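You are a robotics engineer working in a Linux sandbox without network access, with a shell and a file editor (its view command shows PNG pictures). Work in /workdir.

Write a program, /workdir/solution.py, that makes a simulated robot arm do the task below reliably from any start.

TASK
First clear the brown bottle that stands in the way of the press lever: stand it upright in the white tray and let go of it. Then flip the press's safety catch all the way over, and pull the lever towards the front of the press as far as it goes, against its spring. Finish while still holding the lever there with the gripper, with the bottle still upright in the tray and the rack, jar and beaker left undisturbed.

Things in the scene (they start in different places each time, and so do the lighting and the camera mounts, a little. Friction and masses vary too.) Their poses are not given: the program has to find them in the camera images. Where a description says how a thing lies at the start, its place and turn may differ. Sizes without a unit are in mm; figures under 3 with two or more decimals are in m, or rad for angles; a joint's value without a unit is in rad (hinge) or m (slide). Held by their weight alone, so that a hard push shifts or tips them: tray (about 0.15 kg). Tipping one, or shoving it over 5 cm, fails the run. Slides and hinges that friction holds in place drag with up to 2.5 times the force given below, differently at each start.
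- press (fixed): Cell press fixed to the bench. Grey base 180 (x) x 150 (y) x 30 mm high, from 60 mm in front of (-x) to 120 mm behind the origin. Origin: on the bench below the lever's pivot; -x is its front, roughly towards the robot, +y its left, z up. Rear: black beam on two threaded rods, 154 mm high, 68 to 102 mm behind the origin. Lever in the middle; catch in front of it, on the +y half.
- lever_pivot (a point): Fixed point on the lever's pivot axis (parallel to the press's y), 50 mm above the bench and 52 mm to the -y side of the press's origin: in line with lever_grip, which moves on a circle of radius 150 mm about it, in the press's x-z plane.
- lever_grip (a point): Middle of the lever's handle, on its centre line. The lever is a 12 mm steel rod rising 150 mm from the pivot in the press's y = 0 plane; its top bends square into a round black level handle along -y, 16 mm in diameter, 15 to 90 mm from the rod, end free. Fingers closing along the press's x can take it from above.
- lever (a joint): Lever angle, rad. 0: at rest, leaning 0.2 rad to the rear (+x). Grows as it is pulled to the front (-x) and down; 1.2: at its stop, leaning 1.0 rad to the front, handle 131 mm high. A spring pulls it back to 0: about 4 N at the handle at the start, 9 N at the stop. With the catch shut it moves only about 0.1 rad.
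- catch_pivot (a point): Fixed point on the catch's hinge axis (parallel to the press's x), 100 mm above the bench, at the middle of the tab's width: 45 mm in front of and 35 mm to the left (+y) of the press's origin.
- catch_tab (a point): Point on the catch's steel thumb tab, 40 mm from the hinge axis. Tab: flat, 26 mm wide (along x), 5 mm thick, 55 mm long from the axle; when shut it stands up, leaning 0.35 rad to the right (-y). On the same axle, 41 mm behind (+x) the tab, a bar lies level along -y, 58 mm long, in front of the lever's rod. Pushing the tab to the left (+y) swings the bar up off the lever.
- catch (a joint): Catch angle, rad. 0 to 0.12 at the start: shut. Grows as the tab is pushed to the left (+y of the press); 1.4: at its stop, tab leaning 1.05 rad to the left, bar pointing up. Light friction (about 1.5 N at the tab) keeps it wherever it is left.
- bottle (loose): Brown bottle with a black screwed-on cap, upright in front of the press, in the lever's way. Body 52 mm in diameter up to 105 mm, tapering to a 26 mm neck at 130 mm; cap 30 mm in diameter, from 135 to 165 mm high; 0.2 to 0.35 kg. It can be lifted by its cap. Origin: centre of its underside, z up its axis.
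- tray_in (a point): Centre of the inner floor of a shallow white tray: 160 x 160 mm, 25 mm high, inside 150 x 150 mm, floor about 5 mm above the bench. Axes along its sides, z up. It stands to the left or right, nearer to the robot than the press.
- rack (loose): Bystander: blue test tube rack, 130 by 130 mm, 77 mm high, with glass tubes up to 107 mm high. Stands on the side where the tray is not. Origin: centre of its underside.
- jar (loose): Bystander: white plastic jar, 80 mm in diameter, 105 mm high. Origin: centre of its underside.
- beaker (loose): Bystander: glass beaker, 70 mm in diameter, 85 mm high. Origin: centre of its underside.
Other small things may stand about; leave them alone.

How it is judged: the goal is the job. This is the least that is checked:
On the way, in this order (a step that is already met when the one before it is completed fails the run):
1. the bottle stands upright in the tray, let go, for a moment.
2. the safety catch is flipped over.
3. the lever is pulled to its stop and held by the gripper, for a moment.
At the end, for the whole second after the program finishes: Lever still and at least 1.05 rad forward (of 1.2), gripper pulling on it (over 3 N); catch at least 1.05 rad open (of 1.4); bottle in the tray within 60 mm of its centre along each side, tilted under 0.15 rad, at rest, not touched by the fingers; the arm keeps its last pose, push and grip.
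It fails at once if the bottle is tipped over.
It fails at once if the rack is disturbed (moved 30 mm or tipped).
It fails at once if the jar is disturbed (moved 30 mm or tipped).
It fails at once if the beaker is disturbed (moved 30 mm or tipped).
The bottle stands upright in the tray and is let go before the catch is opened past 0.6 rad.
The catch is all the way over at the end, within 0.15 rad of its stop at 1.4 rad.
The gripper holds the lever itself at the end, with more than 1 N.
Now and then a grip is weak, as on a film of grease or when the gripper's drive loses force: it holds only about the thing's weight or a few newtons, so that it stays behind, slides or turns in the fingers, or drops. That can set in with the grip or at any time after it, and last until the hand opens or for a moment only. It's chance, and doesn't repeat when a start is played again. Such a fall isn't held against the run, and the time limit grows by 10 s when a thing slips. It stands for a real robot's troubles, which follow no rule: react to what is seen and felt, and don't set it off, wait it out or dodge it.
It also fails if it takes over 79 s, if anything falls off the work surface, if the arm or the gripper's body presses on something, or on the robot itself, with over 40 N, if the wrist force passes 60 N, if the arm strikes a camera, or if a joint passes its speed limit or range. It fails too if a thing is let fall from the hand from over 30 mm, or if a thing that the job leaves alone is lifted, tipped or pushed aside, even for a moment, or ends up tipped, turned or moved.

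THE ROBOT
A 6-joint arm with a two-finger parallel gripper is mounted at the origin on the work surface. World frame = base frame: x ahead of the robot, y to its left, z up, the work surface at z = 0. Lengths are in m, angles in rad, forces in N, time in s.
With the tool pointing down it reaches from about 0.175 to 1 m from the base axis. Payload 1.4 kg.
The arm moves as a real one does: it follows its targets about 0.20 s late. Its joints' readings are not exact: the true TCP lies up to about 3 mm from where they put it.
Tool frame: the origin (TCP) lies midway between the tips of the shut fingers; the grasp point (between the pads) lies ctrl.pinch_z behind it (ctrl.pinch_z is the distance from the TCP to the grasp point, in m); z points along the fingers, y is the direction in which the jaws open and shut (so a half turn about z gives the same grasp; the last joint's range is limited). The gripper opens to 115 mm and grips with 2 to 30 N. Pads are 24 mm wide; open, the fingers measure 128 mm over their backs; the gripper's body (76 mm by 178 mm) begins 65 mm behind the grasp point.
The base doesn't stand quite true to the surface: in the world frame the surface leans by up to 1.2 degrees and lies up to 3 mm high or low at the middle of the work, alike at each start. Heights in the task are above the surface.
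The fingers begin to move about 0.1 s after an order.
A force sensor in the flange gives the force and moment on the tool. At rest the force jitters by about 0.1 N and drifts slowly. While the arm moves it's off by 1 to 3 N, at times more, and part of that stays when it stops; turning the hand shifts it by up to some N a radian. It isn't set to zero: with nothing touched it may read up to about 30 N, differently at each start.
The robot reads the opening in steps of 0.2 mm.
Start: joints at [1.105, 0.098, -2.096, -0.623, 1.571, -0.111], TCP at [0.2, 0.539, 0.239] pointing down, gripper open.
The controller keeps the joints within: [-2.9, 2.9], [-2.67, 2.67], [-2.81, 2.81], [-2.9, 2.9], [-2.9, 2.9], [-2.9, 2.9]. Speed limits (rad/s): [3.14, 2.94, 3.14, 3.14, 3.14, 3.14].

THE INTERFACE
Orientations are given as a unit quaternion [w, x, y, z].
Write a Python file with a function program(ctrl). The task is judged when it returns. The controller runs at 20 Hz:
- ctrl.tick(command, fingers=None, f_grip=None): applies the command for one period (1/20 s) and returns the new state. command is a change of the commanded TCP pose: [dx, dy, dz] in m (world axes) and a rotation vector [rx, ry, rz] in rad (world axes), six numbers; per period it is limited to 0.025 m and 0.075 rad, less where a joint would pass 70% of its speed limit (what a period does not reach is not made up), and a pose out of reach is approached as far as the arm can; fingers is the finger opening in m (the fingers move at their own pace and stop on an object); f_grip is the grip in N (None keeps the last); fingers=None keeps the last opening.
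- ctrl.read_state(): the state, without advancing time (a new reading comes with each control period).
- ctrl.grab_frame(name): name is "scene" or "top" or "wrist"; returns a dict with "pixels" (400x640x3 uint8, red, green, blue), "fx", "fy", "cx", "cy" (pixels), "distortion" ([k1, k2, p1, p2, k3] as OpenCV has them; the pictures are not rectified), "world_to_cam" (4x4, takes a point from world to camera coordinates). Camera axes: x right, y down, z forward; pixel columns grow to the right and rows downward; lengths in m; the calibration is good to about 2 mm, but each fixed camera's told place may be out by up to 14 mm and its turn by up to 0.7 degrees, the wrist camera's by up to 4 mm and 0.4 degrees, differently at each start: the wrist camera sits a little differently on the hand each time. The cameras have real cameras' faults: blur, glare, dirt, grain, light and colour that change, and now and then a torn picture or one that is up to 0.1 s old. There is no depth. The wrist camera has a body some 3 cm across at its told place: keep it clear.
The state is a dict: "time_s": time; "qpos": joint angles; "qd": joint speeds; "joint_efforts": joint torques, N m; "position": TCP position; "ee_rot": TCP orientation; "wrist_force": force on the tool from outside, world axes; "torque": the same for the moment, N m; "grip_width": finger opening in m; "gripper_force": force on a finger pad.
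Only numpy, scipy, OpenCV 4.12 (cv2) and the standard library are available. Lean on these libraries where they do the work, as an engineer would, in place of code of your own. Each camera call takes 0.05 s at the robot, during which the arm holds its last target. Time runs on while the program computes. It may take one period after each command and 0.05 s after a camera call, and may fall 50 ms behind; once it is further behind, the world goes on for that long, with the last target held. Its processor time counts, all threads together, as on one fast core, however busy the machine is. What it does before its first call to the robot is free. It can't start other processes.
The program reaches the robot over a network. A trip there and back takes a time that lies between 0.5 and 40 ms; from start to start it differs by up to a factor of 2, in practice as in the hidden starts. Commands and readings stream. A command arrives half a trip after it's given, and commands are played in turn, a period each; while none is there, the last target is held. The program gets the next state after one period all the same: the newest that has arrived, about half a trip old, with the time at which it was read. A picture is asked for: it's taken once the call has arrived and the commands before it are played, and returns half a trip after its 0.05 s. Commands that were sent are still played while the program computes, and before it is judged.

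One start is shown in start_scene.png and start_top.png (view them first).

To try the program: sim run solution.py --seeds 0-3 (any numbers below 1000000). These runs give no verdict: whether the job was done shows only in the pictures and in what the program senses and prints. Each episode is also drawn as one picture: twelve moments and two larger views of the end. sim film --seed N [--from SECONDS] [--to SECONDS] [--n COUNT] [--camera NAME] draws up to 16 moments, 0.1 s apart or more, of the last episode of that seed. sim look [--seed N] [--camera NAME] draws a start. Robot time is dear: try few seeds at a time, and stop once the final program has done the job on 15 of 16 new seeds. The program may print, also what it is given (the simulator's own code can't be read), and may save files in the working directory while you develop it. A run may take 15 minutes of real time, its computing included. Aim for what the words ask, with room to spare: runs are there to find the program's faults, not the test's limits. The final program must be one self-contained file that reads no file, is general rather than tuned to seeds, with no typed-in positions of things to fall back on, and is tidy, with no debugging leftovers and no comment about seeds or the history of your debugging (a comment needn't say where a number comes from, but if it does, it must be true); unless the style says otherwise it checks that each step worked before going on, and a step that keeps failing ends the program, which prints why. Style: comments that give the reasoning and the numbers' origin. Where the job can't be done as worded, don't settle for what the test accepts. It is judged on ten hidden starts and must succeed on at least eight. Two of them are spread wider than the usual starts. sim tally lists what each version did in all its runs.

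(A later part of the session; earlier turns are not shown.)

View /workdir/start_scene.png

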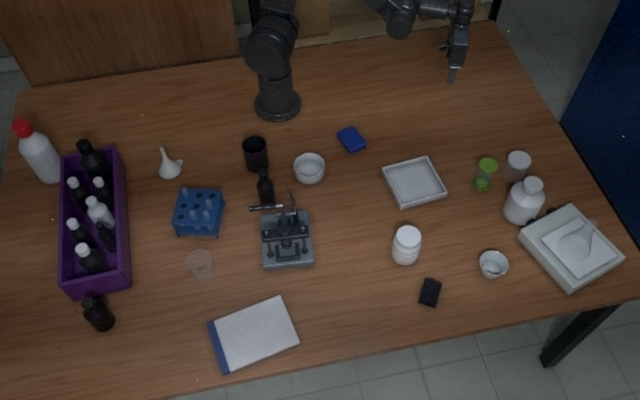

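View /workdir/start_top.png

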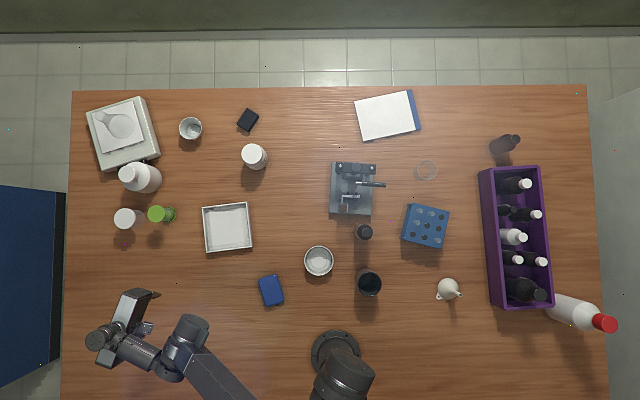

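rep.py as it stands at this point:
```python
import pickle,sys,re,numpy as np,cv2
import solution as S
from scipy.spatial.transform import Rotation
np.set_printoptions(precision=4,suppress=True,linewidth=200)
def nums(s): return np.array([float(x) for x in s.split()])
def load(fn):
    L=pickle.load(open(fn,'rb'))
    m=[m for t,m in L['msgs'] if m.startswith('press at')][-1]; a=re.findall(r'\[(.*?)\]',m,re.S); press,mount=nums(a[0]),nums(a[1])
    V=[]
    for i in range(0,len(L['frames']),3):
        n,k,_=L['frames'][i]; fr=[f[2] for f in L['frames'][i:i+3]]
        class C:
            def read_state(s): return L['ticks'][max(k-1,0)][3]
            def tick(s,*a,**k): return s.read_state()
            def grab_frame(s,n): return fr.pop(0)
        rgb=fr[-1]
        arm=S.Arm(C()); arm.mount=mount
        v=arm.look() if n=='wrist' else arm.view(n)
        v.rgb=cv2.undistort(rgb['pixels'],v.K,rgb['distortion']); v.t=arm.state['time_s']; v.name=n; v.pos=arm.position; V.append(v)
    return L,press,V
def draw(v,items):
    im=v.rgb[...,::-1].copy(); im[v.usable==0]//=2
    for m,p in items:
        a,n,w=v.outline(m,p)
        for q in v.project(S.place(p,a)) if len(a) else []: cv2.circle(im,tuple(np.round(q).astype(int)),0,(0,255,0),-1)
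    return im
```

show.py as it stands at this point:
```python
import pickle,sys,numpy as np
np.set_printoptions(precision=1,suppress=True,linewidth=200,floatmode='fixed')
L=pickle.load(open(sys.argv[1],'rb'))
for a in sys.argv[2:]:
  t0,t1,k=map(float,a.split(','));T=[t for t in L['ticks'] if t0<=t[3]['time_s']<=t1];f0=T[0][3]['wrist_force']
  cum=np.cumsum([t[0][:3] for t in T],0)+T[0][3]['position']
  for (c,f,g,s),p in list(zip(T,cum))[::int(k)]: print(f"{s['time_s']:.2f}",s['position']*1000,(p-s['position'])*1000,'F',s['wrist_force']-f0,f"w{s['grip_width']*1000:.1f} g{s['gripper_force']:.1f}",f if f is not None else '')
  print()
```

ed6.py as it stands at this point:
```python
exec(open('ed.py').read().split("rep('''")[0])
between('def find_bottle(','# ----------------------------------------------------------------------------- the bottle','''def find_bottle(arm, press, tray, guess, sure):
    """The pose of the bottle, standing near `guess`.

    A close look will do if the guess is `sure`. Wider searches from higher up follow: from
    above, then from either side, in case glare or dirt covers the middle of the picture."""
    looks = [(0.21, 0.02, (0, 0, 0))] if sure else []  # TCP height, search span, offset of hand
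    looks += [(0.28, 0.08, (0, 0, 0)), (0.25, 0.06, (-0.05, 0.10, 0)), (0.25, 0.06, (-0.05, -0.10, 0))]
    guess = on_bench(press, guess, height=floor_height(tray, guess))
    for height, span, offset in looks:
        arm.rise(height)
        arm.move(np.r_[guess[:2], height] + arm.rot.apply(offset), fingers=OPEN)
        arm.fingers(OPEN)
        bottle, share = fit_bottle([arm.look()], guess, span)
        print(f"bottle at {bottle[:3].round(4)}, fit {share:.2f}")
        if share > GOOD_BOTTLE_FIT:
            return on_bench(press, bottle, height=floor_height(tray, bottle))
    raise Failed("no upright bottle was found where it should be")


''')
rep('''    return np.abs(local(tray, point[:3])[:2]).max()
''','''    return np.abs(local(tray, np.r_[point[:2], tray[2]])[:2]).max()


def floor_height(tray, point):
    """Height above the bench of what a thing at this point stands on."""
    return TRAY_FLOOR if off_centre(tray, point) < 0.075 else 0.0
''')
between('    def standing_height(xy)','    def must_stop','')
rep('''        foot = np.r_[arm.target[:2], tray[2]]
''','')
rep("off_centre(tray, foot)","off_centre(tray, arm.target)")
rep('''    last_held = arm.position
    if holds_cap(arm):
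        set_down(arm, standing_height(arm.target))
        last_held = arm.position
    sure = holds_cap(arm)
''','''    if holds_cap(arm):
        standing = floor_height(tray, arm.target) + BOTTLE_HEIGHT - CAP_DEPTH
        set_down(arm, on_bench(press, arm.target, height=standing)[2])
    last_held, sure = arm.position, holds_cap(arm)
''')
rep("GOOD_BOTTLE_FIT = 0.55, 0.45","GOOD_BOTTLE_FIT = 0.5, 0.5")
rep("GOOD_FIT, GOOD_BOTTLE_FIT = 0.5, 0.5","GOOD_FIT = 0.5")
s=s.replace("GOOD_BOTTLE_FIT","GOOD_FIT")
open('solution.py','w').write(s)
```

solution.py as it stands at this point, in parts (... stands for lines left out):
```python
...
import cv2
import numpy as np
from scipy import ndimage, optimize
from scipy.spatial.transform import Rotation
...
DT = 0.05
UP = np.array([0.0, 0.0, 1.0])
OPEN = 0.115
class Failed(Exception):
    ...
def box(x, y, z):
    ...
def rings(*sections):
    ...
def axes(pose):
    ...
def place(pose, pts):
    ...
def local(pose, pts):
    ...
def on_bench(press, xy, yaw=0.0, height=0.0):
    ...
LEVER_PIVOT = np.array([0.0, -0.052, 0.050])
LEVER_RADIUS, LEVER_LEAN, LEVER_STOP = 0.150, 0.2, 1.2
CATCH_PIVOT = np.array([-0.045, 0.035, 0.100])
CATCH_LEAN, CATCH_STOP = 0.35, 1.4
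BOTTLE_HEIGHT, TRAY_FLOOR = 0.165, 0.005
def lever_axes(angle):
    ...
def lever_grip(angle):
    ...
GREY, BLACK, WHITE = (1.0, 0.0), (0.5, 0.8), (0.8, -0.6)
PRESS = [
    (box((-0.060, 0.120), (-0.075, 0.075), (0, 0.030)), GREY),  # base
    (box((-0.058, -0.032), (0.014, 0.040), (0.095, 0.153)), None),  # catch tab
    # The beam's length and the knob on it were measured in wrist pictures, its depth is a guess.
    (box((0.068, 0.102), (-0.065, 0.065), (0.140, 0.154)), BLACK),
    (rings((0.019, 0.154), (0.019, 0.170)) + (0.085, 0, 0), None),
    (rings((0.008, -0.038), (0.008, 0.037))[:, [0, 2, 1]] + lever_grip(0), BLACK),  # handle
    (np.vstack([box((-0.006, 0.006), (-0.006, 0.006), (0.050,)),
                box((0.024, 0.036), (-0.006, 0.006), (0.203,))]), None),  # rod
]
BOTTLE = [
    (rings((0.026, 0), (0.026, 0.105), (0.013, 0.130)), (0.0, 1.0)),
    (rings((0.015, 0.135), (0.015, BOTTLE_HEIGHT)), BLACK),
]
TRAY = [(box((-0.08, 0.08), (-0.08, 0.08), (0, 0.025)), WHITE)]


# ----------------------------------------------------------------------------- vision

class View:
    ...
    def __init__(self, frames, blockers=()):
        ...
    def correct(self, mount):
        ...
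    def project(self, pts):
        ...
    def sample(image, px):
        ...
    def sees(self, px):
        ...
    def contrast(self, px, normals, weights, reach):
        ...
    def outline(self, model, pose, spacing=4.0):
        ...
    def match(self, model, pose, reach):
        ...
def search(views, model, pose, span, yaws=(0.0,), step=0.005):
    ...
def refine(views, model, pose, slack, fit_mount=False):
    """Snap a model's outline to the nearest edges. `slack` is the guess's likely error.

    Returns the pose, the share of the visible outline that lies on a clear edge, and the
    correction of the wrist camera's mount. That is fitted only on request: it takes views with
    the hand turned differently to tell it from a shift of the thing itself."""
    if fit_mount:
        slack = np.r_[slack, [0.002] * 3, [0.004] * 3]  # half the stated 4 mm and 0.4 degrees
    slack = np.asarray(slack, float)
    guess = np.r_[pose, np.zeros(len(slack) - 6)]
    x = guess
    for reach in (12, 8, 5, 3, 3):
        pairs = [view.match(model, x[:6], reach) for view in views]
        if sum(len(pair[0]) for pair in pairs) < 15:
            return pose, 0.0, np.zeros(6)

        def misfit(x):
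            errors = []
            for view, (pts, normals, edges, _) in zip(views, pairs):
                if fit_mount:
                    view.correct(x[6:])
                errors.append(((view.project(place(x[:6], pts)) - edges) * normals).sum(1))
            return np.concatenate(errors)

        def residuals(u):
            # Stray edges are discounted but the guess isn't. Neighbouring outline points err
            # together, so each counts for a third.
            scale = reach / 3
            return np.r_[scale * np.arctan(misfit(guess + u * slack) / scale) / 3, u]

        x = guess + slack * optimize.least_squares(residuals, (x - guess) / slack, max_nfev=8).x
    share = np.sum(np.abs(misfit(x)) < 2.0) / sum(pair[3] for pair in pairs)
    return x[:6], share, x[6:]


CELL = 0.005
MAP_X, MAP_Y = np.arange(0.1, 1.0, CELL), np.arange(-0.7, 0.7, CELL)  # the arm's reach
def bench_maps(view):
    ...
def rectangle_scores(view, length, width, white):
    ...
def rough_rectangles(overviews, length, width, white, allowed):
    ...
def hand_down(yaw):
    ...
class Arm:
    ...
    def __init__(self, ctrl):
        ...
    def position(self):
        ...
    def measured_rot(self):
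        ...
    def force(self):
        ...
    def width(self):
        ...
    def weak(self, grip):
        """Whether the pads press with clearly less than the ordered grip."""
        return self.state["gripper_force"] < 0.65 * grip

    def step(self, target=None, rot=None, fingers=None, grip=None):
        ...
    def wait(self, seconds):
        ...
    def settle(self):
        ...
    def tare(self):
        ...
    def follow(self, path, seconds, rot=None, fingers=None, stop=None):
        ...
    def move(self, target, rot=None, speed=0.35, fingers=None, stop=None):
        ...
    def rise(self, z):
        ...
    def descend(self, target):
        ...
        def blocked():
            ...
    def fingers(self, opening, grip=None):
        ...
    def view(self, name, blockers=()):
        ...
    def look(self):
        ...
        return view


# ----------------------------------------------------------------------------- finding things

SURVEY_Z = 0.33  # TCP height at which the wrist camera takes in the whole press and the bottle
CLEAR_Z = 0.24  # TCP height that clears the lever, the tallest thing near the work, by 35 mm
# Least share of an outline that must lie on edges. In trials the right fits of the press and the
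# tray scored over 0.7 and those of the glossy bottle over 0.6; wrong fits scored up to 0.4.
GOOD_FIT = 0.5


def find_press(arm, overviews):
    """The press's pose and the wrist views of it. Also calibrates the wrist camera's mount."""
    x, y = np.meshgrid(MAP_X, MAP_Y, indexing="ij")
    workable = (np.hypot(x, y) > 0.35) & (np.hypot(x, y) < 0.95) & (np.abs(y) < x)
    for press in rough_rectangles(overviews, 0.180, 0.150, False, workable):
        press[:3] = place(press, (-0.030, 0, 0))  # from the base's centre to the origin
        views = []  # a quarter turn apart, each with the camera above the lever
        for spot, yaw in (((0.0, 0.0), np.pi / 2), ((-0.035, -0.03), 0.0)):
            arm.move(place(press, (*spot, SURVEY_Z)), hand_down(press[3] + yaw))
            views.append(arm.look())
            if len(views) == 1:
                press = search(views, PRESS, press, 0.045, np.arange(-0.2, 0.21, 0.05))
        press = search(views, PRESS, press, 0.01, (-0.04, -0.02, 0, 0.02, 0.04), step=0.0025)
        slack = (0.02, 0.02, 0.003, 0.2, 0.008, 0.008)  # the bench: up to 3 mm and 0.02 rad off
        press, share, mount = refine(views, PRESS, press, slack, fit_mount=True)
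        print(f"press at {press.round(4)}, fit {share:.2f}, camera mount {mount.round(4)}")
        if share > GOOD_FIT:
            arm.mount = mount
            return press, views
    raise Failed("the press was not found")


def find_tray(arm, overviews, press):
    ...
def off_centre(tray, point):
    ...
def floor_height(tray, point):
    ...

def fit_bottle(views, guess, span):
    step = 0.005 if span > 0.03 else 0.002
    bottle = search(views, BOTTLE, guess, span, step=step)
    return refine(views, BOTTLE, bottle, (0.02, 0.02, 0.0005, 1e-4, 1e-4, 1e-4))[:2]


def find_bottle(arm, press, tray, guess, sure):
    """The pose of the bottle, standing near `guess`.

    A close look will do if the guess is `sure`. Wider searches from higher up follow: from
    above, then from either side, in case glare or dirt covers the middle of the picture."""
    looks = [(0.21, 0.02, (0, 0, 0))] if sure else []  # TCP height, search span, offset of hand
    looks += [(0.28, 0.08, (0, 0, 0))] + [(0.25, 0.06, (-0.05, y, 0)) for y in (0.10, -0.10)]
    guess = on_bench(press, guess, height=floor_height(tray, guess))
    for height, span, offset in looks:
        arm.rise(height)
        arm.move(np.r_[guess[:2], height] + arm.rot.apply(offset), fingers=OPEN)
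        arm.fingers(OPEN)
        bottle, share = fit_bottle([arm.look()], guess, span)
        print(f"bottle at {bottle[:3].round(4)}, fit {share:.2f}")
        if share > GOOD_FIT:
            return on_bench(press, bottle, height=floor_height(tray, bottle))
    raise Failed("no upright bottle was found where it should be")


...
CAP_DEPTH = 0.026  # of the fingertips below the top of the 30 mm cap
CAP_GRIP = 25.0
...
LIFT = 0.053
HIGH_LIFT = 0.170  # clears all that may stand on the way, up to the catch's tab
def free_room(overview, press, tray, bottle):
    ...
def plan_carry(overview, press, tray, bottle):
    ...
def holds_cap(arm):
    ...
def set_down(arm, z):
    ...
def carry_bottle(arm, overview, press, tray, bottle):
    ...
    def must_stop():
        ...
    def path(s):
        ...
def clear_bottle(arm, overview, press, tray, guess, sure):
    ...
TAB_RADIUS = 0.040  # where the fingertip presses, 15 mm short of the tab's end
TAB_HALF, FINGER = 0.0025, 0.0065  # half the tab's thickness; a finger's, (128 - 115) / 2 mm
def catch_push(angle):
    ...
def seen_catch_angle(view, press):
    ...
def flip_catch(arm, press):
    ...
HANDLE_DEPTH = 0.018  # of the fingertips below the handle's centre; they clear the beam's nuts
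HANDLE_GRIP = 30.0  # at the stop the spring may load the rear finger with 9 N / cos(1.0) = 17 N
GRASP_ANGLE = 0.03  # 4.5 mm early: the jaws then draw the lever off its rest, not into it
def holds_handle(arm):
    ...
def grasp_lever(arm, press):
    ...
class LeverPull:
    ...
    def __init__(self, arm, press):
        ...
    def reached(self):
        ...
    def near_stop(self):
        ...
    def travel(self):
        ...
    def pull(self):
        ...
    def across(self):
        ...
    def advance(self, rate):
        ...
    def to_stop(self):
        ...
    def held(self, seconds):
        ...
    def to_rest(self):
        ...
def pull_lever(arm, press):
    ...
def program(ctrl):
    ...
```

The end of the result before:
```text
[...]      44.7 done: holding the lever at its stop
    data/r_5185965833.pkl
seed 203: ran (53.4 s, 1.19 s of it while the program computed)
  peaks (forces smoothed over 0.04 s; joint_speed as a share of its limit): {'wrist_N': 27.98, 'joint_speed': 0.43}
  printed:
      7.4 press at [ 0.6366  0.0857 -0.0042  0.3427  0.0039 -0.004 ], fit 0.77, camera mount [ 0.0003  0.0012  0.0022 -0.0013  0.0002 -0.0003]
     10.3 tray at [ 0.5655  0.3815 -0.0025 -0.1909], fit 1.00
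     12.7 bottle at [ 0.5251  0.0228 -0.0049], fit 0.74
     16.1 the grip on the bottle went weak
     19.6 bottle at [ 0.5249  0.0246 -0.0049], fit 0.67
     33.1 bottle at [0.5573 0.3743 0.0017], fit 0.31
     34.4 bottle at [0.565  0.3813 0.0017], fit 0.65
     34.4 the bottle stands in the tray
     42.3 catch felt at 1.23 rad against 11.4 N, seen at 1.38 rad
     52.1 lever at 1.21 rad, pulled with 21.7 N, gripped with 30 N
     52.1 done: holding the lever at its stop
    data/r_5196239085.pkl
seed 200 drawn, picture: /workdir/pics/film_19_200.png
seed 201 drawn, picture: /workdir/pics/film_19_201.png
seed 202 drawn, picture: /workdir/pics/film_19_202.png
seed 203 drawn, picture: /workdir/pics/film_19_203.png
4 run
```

```bash
cd /workdir; cat > t12.py <<'E'
from rep import *
L,press,V=load('data/r_5196239085.pkl')
ims=[]
for v in V[5:9]:
    g=S.on_bench(press,v.pos,height=.005*(v.t>25)); b,q=S.fit_bottle([v],g,.02); print(v.t,b,q,S.search([v],S.BOTTLE,g,.02,step=.002),S.refine([v],S.BOTTLE,g,(0.02, 0.02, 0.0005, 1e-4, 1e-4, 1e-4))[:2]); ims.append(draw(v,[(S.BOTTLE,b)]))
cv2.imwrite('m.png',np.vstack([np.hstack(ims[i:i+2]) for i in range(0,4,2)]))
E
python3 t12.py; python3 show.py data/r_5196239085.pkl 15.6,18.2,2
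```

View /workdir/m.png

```text
12.6833 [ 0.525   0.0228 -0.0049 -0.      0.0039 -0.004 ] 0.726027397260274 [ 0.526   0.0234 -0.0049  0.      0.0039 -0.004 ] (array([ 0.525 ,  0.0229, -0.0049, -0.    ,  0.0039, -0.004 ]), np.float64(0.726027397260274))
19.6417 [ 0.5248  0.0246 -0.0049  0.      0.0039 -0.004 ] 0.6923076923076923 [ 0.5252  0.0257 -0.0049  0.      0.0039 -0.004 ] (array([ 0.5249,  0.0246, -0.0049,  0.    ,  0.0039, -0.004 ]), np.float64(0.6923076923076923))
33.15 [ 0.5574  0.3745  0.0017  0.      0.0039 -0.004 ] 0.3037974683544304 [ 0.5593  0.3762  0.0017  0.      0.0039 -0.004 ] (array([ 0.5642,  0.3807,  0.0017,  0.    ,  0.0039, -0.004 ]), np.float64(0.6623376623376623))
34.4083 [ 0.565   0.3814  0.0017  0.      0.0039 -0.004 ] 0.6545454545454545 [ 0.5671  0.382   0.0017  0.      0.0039 -0.004 ] (array([ 0.565 ,  0.3814,  0.0017,  0.    ,  0.0039, -0.004 ]), np.float64(0.6545454545454545))
15.64 [525.0  22.9 135.5] [0.0 0.0 2.0] F [0.0 0.0 0.0] w29.5 g18.0 
15.74 [524.9  23.0 135.5] [ 0.1 -0.0  9.3] F [-0.5  0.1 -0.3] w29.5 g17.8 
15.84 [523.1  23.1 136.5] [ 1.9 -0.2 18.8] F [-0.6  0.8 -2.1] w29.5 g17.8 
15.94 [523.0  23.1 143.4] [ 1.9 -0.2 23.8] F [-0.9  0.3 -3.2] w29.5 g17.8 
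16.04 [524.3  23.0 154.9] [ 0.7 -0.1 22.9] F [-0.6  1.3 -2.7] w29.5 g17.8 
16.14 [525.2  22.9 167.4] [-0.3  0.0 17.8] F [-1.9 -0.6  1.1] w26.7 g11.5 
16.24 [526.0  22.9 178.4] [-1.1  0.0  6.8] F [-0.4  0.6 -0.6] w3.9 g0.0 
16.34 [526.2  22.9 184.8] [-1.3  0.1  0.4] F [-0.4  0.5 -0.2] w0.6 g0.0 
16.44 [525.4  22.9 185.6] [-0.5  0.0 -0.4] F [-0.2  0.7  0.2] w0.4 g0.0 
16.54 [524.8  23.0 185.0] [ 0.2 -0.0  0.1] F [-0.3  0.7 -0.7] w0.4 g0.0 
16.64 [524.6  23.0 184.9] [ 0.4 -0.0  0.3] F [-0.3  0.9 -0.9] w0.4 g0.0 
16.74 [524.6  23.0 185.0] [ 0.3 -0.0  0.2] F [-0.3  0.7 -0.7] w0.4 g0.0 
16.84 [524.7  23.0 185.0] [ 0.2 -0.0  0.1] F [ 0.1  0.6 -0.4] w0.4 g0.0 
16.94 [524.7  23.0 185.1] [ 0.2 -0.0  0.6] F [ 0.2  0.8 -0.4] w0.4 g0.0 
17.04 [524.8  23.0 185.5] [ 0.2 -0.0  0.2] F [ 0.1  1.0 -0.6] w0.4 g0.0 
17.14 [524.9  23.0 186.1] [ 0.1 -0.0 -0.4] F [-0.4  0.7 -0.9] w0.4 g0.0 
17.24 [524.9  22.9 186.3] [ 0.0  0.0 -0.6] F [-0.2  0.6 -0.7] w0.4 g0.0 
17.34 [524.9  23.0 186.3] [ 0.1 -0.0 -0.6] F [ 0.2  0.6 -0.9] w7.9 g0.0 
17.44 [524.9  23.0 186.3] [ 0.1 -0.0 -0.6] F [-0.0  0.5 -1.0] w22.7 g0.0 
17.54 [524.9  23.0 186.3] [ 0.1 -0.0 -0.5] F [ 0.0  0.8 -1.0] w38.5 g0.0 
17.64 [524.9  23.0 186.3] [ 0.1 -0.0 -0.5] F [-0.3  0.5 -1.0] w54.5 g0.0 
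17.74 [524.9  23.0 186.3] [ 0.1 -0.0 -0.5] F [-0.3  0.5 -1.3] w70.3 g0.0 
17.84 [524.9  23.0 186.3] [ 0.1 -0.0 -0.5] F [-0.0  0.5 -1.0] w78.8 g0.0 
17.94 [524.9  23.0 186.3] [ 0.1 -0.0 -0.5] F [-0.3  0.7 -0.9] w79.9 g0.0 
18.04 [524.9  23.0 186.3] [ 0.1 -0.0 -0.5] F [ 0.1  0.5 -1.0] w79.9 g0.0 
18.14 [524.9  23.0 186.3] [ 0.1 -0.0  0.8] F [-0.2  0.6 -1.0] w80.1 g0.0
```

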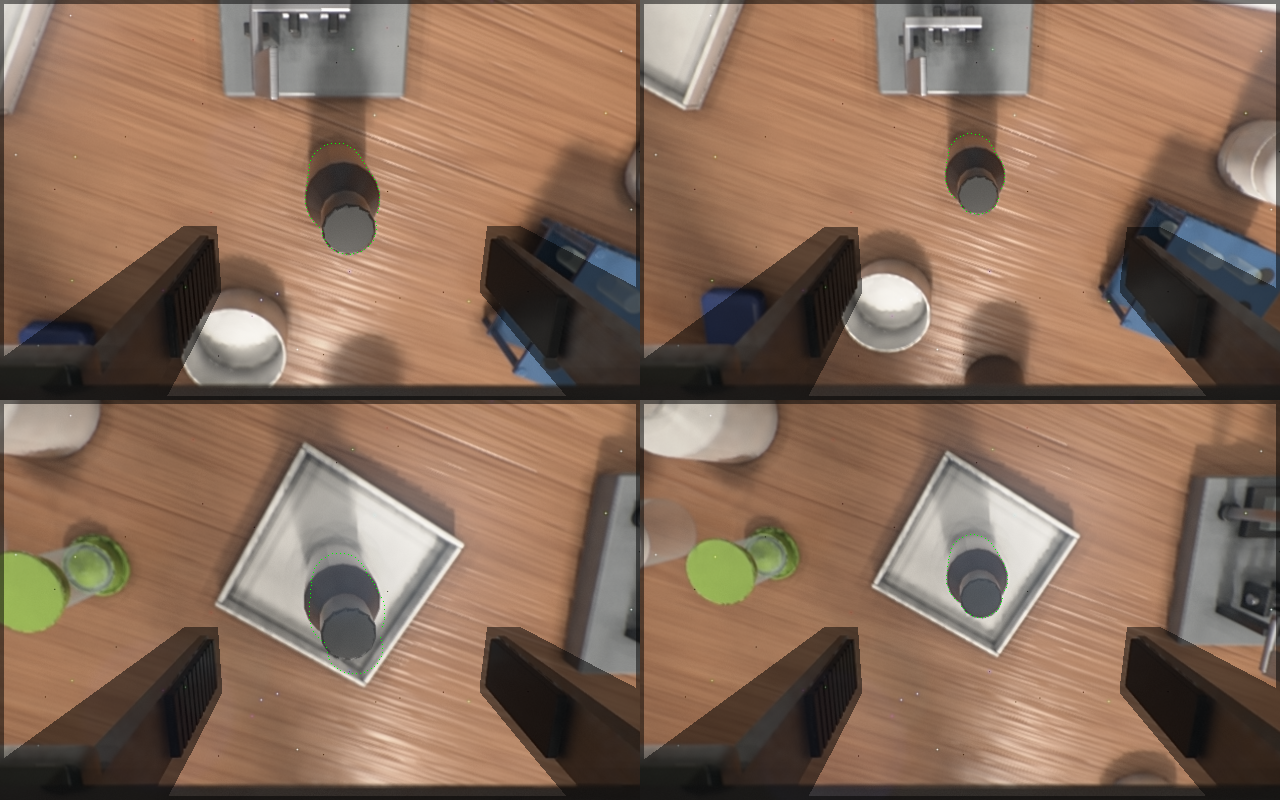

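```bash
cd /workdir; cat > t13.py <<'E'
from rep import *
import glob
A=S.BOTTLE; cap=A[1]
M=dict(A=A,B=[(S.rings((.026,.105),(.013,.13)),(0.,1.)),cap],C=[(S.rings((.026,.09),(.026,.105),(.013,.13)),(0.2,1.)),cap],D=[(S.rings((.026,.105),(.013,.13)),(0.3,1.)),cap])
R={k:dict(t=[],f=[],e=[],s=[],se=[]) for k in M}; rng=np.random.default_rng(0)
for fn in sorted(glob.glob('data/r_*')):
    L,press,V=load(fn)
    g=[s['gripper_force'] for c,f,_,s in L['ticks'] if .0145<s['grip_width']<.0162 and s['gripper_force']>10]; print(round(min(g),1),end=' ')
    bs=[(t,nums(re.findall(r'\[(.*?)\]',m)[0])) for t,m in L['msgs'] if m.startswith('bottle at')]
    for n,(t,b) in enumerate(bs):
        v=min(V[2:],key=lambda v:abs(v.t-t)); b=np.r_[b,0,press[4:]]; S.BOTTLE=A
        b=S.refine([v],A,S.on_bench(press,v.pos,height=b[2]-S.on_bench(press,b)[2]),(0.02, 0.02, 0.0005, 1e-4, 1e-4, 1e-4))[0] if np.linalg.norm(v.pos[:2]-b[:2])<.012 else b
        gs=[b+np.r_[rng.uniform(-.015,.015,2),0,0,0,0] for i in range(2)]; fs=[b+np.r_[rng.uniform(-.13,.13,2),0,0,0,0] for i in range(8)]
        for k,m in M.items():
            S.BOTTLE=m
            for g,sp in zip(gs,(.02,.08)):
                p,q=S.fit_bottle([v],g,sp); R[k]['t'].append(q); R[k]['e'].append(np.linalg.norm((p-b)[:2])*1e3)
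            for g in fs:
                p,q=S.fit_bottle([v],g,.035)
                if np.linalg.norm((p-b)[:2])>.006: R[k]['f'].append(q)
            if n==0:
                sv=[w for w in V[2:] if w.t<t][-4:]; sv=V[2:4] if len([w for w in V[2:] if w.t<t-.1])==3 else V[4:6]
                p,q=S.fit_bottle(sv,S.on_bench(press,S.place(press,(-.14,-.04,0))),.08); R[k]['s'].append(q); R[k]['se'].append(np.linalg.norm((p-b)[:2])*1e3)
print()
for k,r in R.items(): print(k,'true',np.sort(r['t'])[:5].round(2),'err',np.sort(r['e'])[-4:].round(1),'false',np.sort(r['f'])[-6:].round(2),'survey',np.sort(r['s'])[:3].round(2),np.sort(r['se'])[-3:].round(1))
E
python3 t13.py
```

```text
26.5 30.0 29.8 29.6 28.9 30.0 29.0 30.0 28.5 29.8 28.3 28.8 29.9 29.8 29.9 
A true [0.32 0.57 0.61 0.64 0.65] err [0.1 0.1 0.1 9.3] false [0.41 0.44 0.46 0.5  0.61 0.62] survey [0.71 0.72 0.72] [0.9 1.1 1.3]
B true [0.88 0.88 0.9  0.9  0.92] err [0.5 0.5 0.8 0.8] false [0.5  0.5  0.53 0.54 0.58 1.  ] survey [0.73 0.77 0.79] [0.9 0.9 1.1]
C true [0.66 0.66 0.68 0.69 0.7 ] err [0.5 0.6 3.  3. ] false [0.5  0.5  0.5  0.51 0.55 0.55] survey [0.66 0.67 0.67] [0.8 0.9 0.9]
D true [0.9  0.9  0.94 0.94 0.95] err [0.5 0.5 0.7 0.7] false [0.48 0.51 0.64 0.65 0.68 1.  ] survey [0.8  0.87 0.94] [0.8 0.9 0.9]
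```

```bash
cd /workdir; cat > ed8.py <<'E'
exec(open('ed.py').read().split("rep('''")[0])
rep('''BOTTLE = [
    (rings((0.026, 0), (0.026, 0.105), (0.013, 0.130)), (0.0, 1.0)),
    (rings((0.015, 0.135), (0.015, BOTTLE_HEIGHT)), BLACK),
''','''BOTTLE = [  # without its glossy wall, which from above mirrors whatever the bottle stands on
    (rings((0.026, 0.105), (0.013, 0.130)), (0.0, 1.0)),  # shoulder
    (rings((0.015, 0.135), (0.015, BOTTLE_HEIGHT)), BLACK),  # cap
''')
rep('''    share = np.sum(np.abs(misfit(x)) < 2.0) / sum(pair[3] for pair in pairs)
''','''    visible = max(sum(pair[3] for pair in pairs), 40)  # a mere scrap of outline proves nothing
    share = np.sum(np.abs(misfit(x)) < 2.0) / visible
''')
between("# Least share of an outline","def find_press",'''# Least share of an outline that must lie on edges, between what right and wrong fits scored in
# trials: over 0.7 and up to 0.35 for the press, over 0.85 and up to 0.6 for the small bottle.
GOOD_FIT, GOOD_BOTTLE_FIT = 0.5, 0.68


''')
i=s.index('def find_bottle'); s=s[:i]+s[i:].replace('GOOD_FIT','GOOD_BOTTLE_FIT')
rep('''        """Whether the pads press with clearly less than the ordered grip."""
        return self.state["gripper_force"] < 0.65 * grip''','''        """Whether the pads press with less than ordered; a sound grip read 88% or more."""
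        return self.state["gripper_force"] < 0.85 * grip''')
rep("        clear_bottle(arm, overviews[0], press, tray, bottle, share > GOOD_BOTTLE_FIT)","        clear_bottle(arm, overviews[0], press, tray, bottle, share > GOOD_BOTTLE_FIT)")
open('solution.py','w').write(s)
E
python3 ed8.py; python3 t13.py | grep '^A'; sim run solution.py --seeds 300-303
```

```text
A true [0.88 0.88 0.9  0.91 0.92] err [0.1 0.1 0.1 0.1] false [0.43 0.45 0.45 0.48 0.5  0.52] survey [0.73 0.77 0.79] [0.8 0.8 1. ]
seed 300: ran (42.81 s, 1.21 s of it while the program computed)
  peaks (forces smoothed over 0.04 s; joint_speed as a share of its limit): {'wrist_N': 35.31, 'joint_speed': 0.46}
  printed:
    press at [ 0.5542 -0.1136 -0.0006 -0.7144  0.0033 -0.0096], fit 0.77, camera mount [ 0.0021  0.0016  0.0007 -0.0003  0.0028  0.0001]
    tray at [ 0.3611 -0.2584 -0.0023 -0.0242], fit 1.00
    bottle at [ 0.449  -0.0519 -0.0015], fit 0.95
    bottle at [ 0.3606 -0.258   0.002 ], fit 1.00
    the bottle stands in the tray
    catch felt at 1.33 rad against 11.8 N, seen at 1.32 rad
    lever at 1.20 rad, pulled with 24.5 N, gripped with 30 N
    done: holding the lever at its stop
seed 301: ran (43.23 s, 1.16 s of it while the program computed)
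  peaks (forces smoothed over 0.04 s; joint_speed as a share of its limit): {'wrist_N': 30.53, 'joint_speed': 0.44}
  printed:
    press at [ 0.5946  0.0669 -0.0009  0.2746  0.0046 -0.0098], fit 0.79, camera mount [-0.0011  0.0022  0.001  -0.0004 -0.0018 -0.0003]
    tray at [ 0.4292 -0.2092 -0.0031  0.0163], fit 1.00
    bottle at [ 0.4885  0.0094 -0.0023], fit 1.00
    bottle at [ 0.4279 -0.2086  0.0012], fit 1.00
    the bottle stands in the tray
    catch felt at 1.31 rad against 9.5 N, seen at 1.41 rad
    lever at 1.22 rad, pulled with 22.4 N, gripped with 30 N
    done: holding the lever at its stop
seed 302: ran (48.48 s, 1.21 s of it while the program computed)
  peaks (forces smoothed over 0.04 s; joint_speed as a share of its limit): {'wrist_N': 34.63, 'joint_speed': 0.43}
  printed:
    press at [ 0.5539 -0.0844 -0.0028  0.1353  0.001  -0.0057], fit 0.83, camera mount [ 0.0009  0.003   0.002  -0.0039  0.0012 -0.0003]
    tray at [ 0.5194  0.3613 -0.0018  0.2297], fit 0.93
    bottle at [ 0.4332 -0.1472 -0.0035], fit 0.91
    bottle at [0.5178 0.3617 0.0026], fit 1.00
    the bottle stands in the tray
    catch felt at 1.28 rad against 10.9 N, seen at 1.41 rad
    lever at 1.22 rad, pulled with 25.9 N, gripped with 30 N
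    done: holding the lever at its stop
seed 303: ran (45.27 s, 1.18 s of it while the program computed)
  peaks (forces smoothed over 0.04 s; joint_speed as a share of its limit): {'wrist_N': 30.23, 'joint_speed': 0.45}
  printed:
    press at [ 0.6093  0.0353  0.0007 -0.1443  0.0022 -0.0049], fit 0.75, camera mount [ 0.0015 -0.0004 -0.0004  0.0028  0.0016  0.0001]
    tray at [ 0.4839  0.3539  0.0013 -0.1474], fit 1.00
    bottle at [ 0.485   0.0009 -0.0001], fit 0.99
    bottle at [0.4834 0.3537 0.0057], fit 1.00
    the bottle stands in the tray
    catch felt at 1.34 rad against 11.6 N, seen at 1.38 rad
    lever at 1.21 rad, pulled with 21.0 N, gripped with 29 N
    done: holding the lever at its stop
seed 300 drawn, picture: /workdir/pics/film_23_300.png
seed 301 drawn, picture: /workdir/pics/film_23_301.png
seed 302 drawn, picture: /workdir/pics/film_23_302.png
seed 303 drawn, picture: /workdir/pics/film_23_303.png
4 run
```

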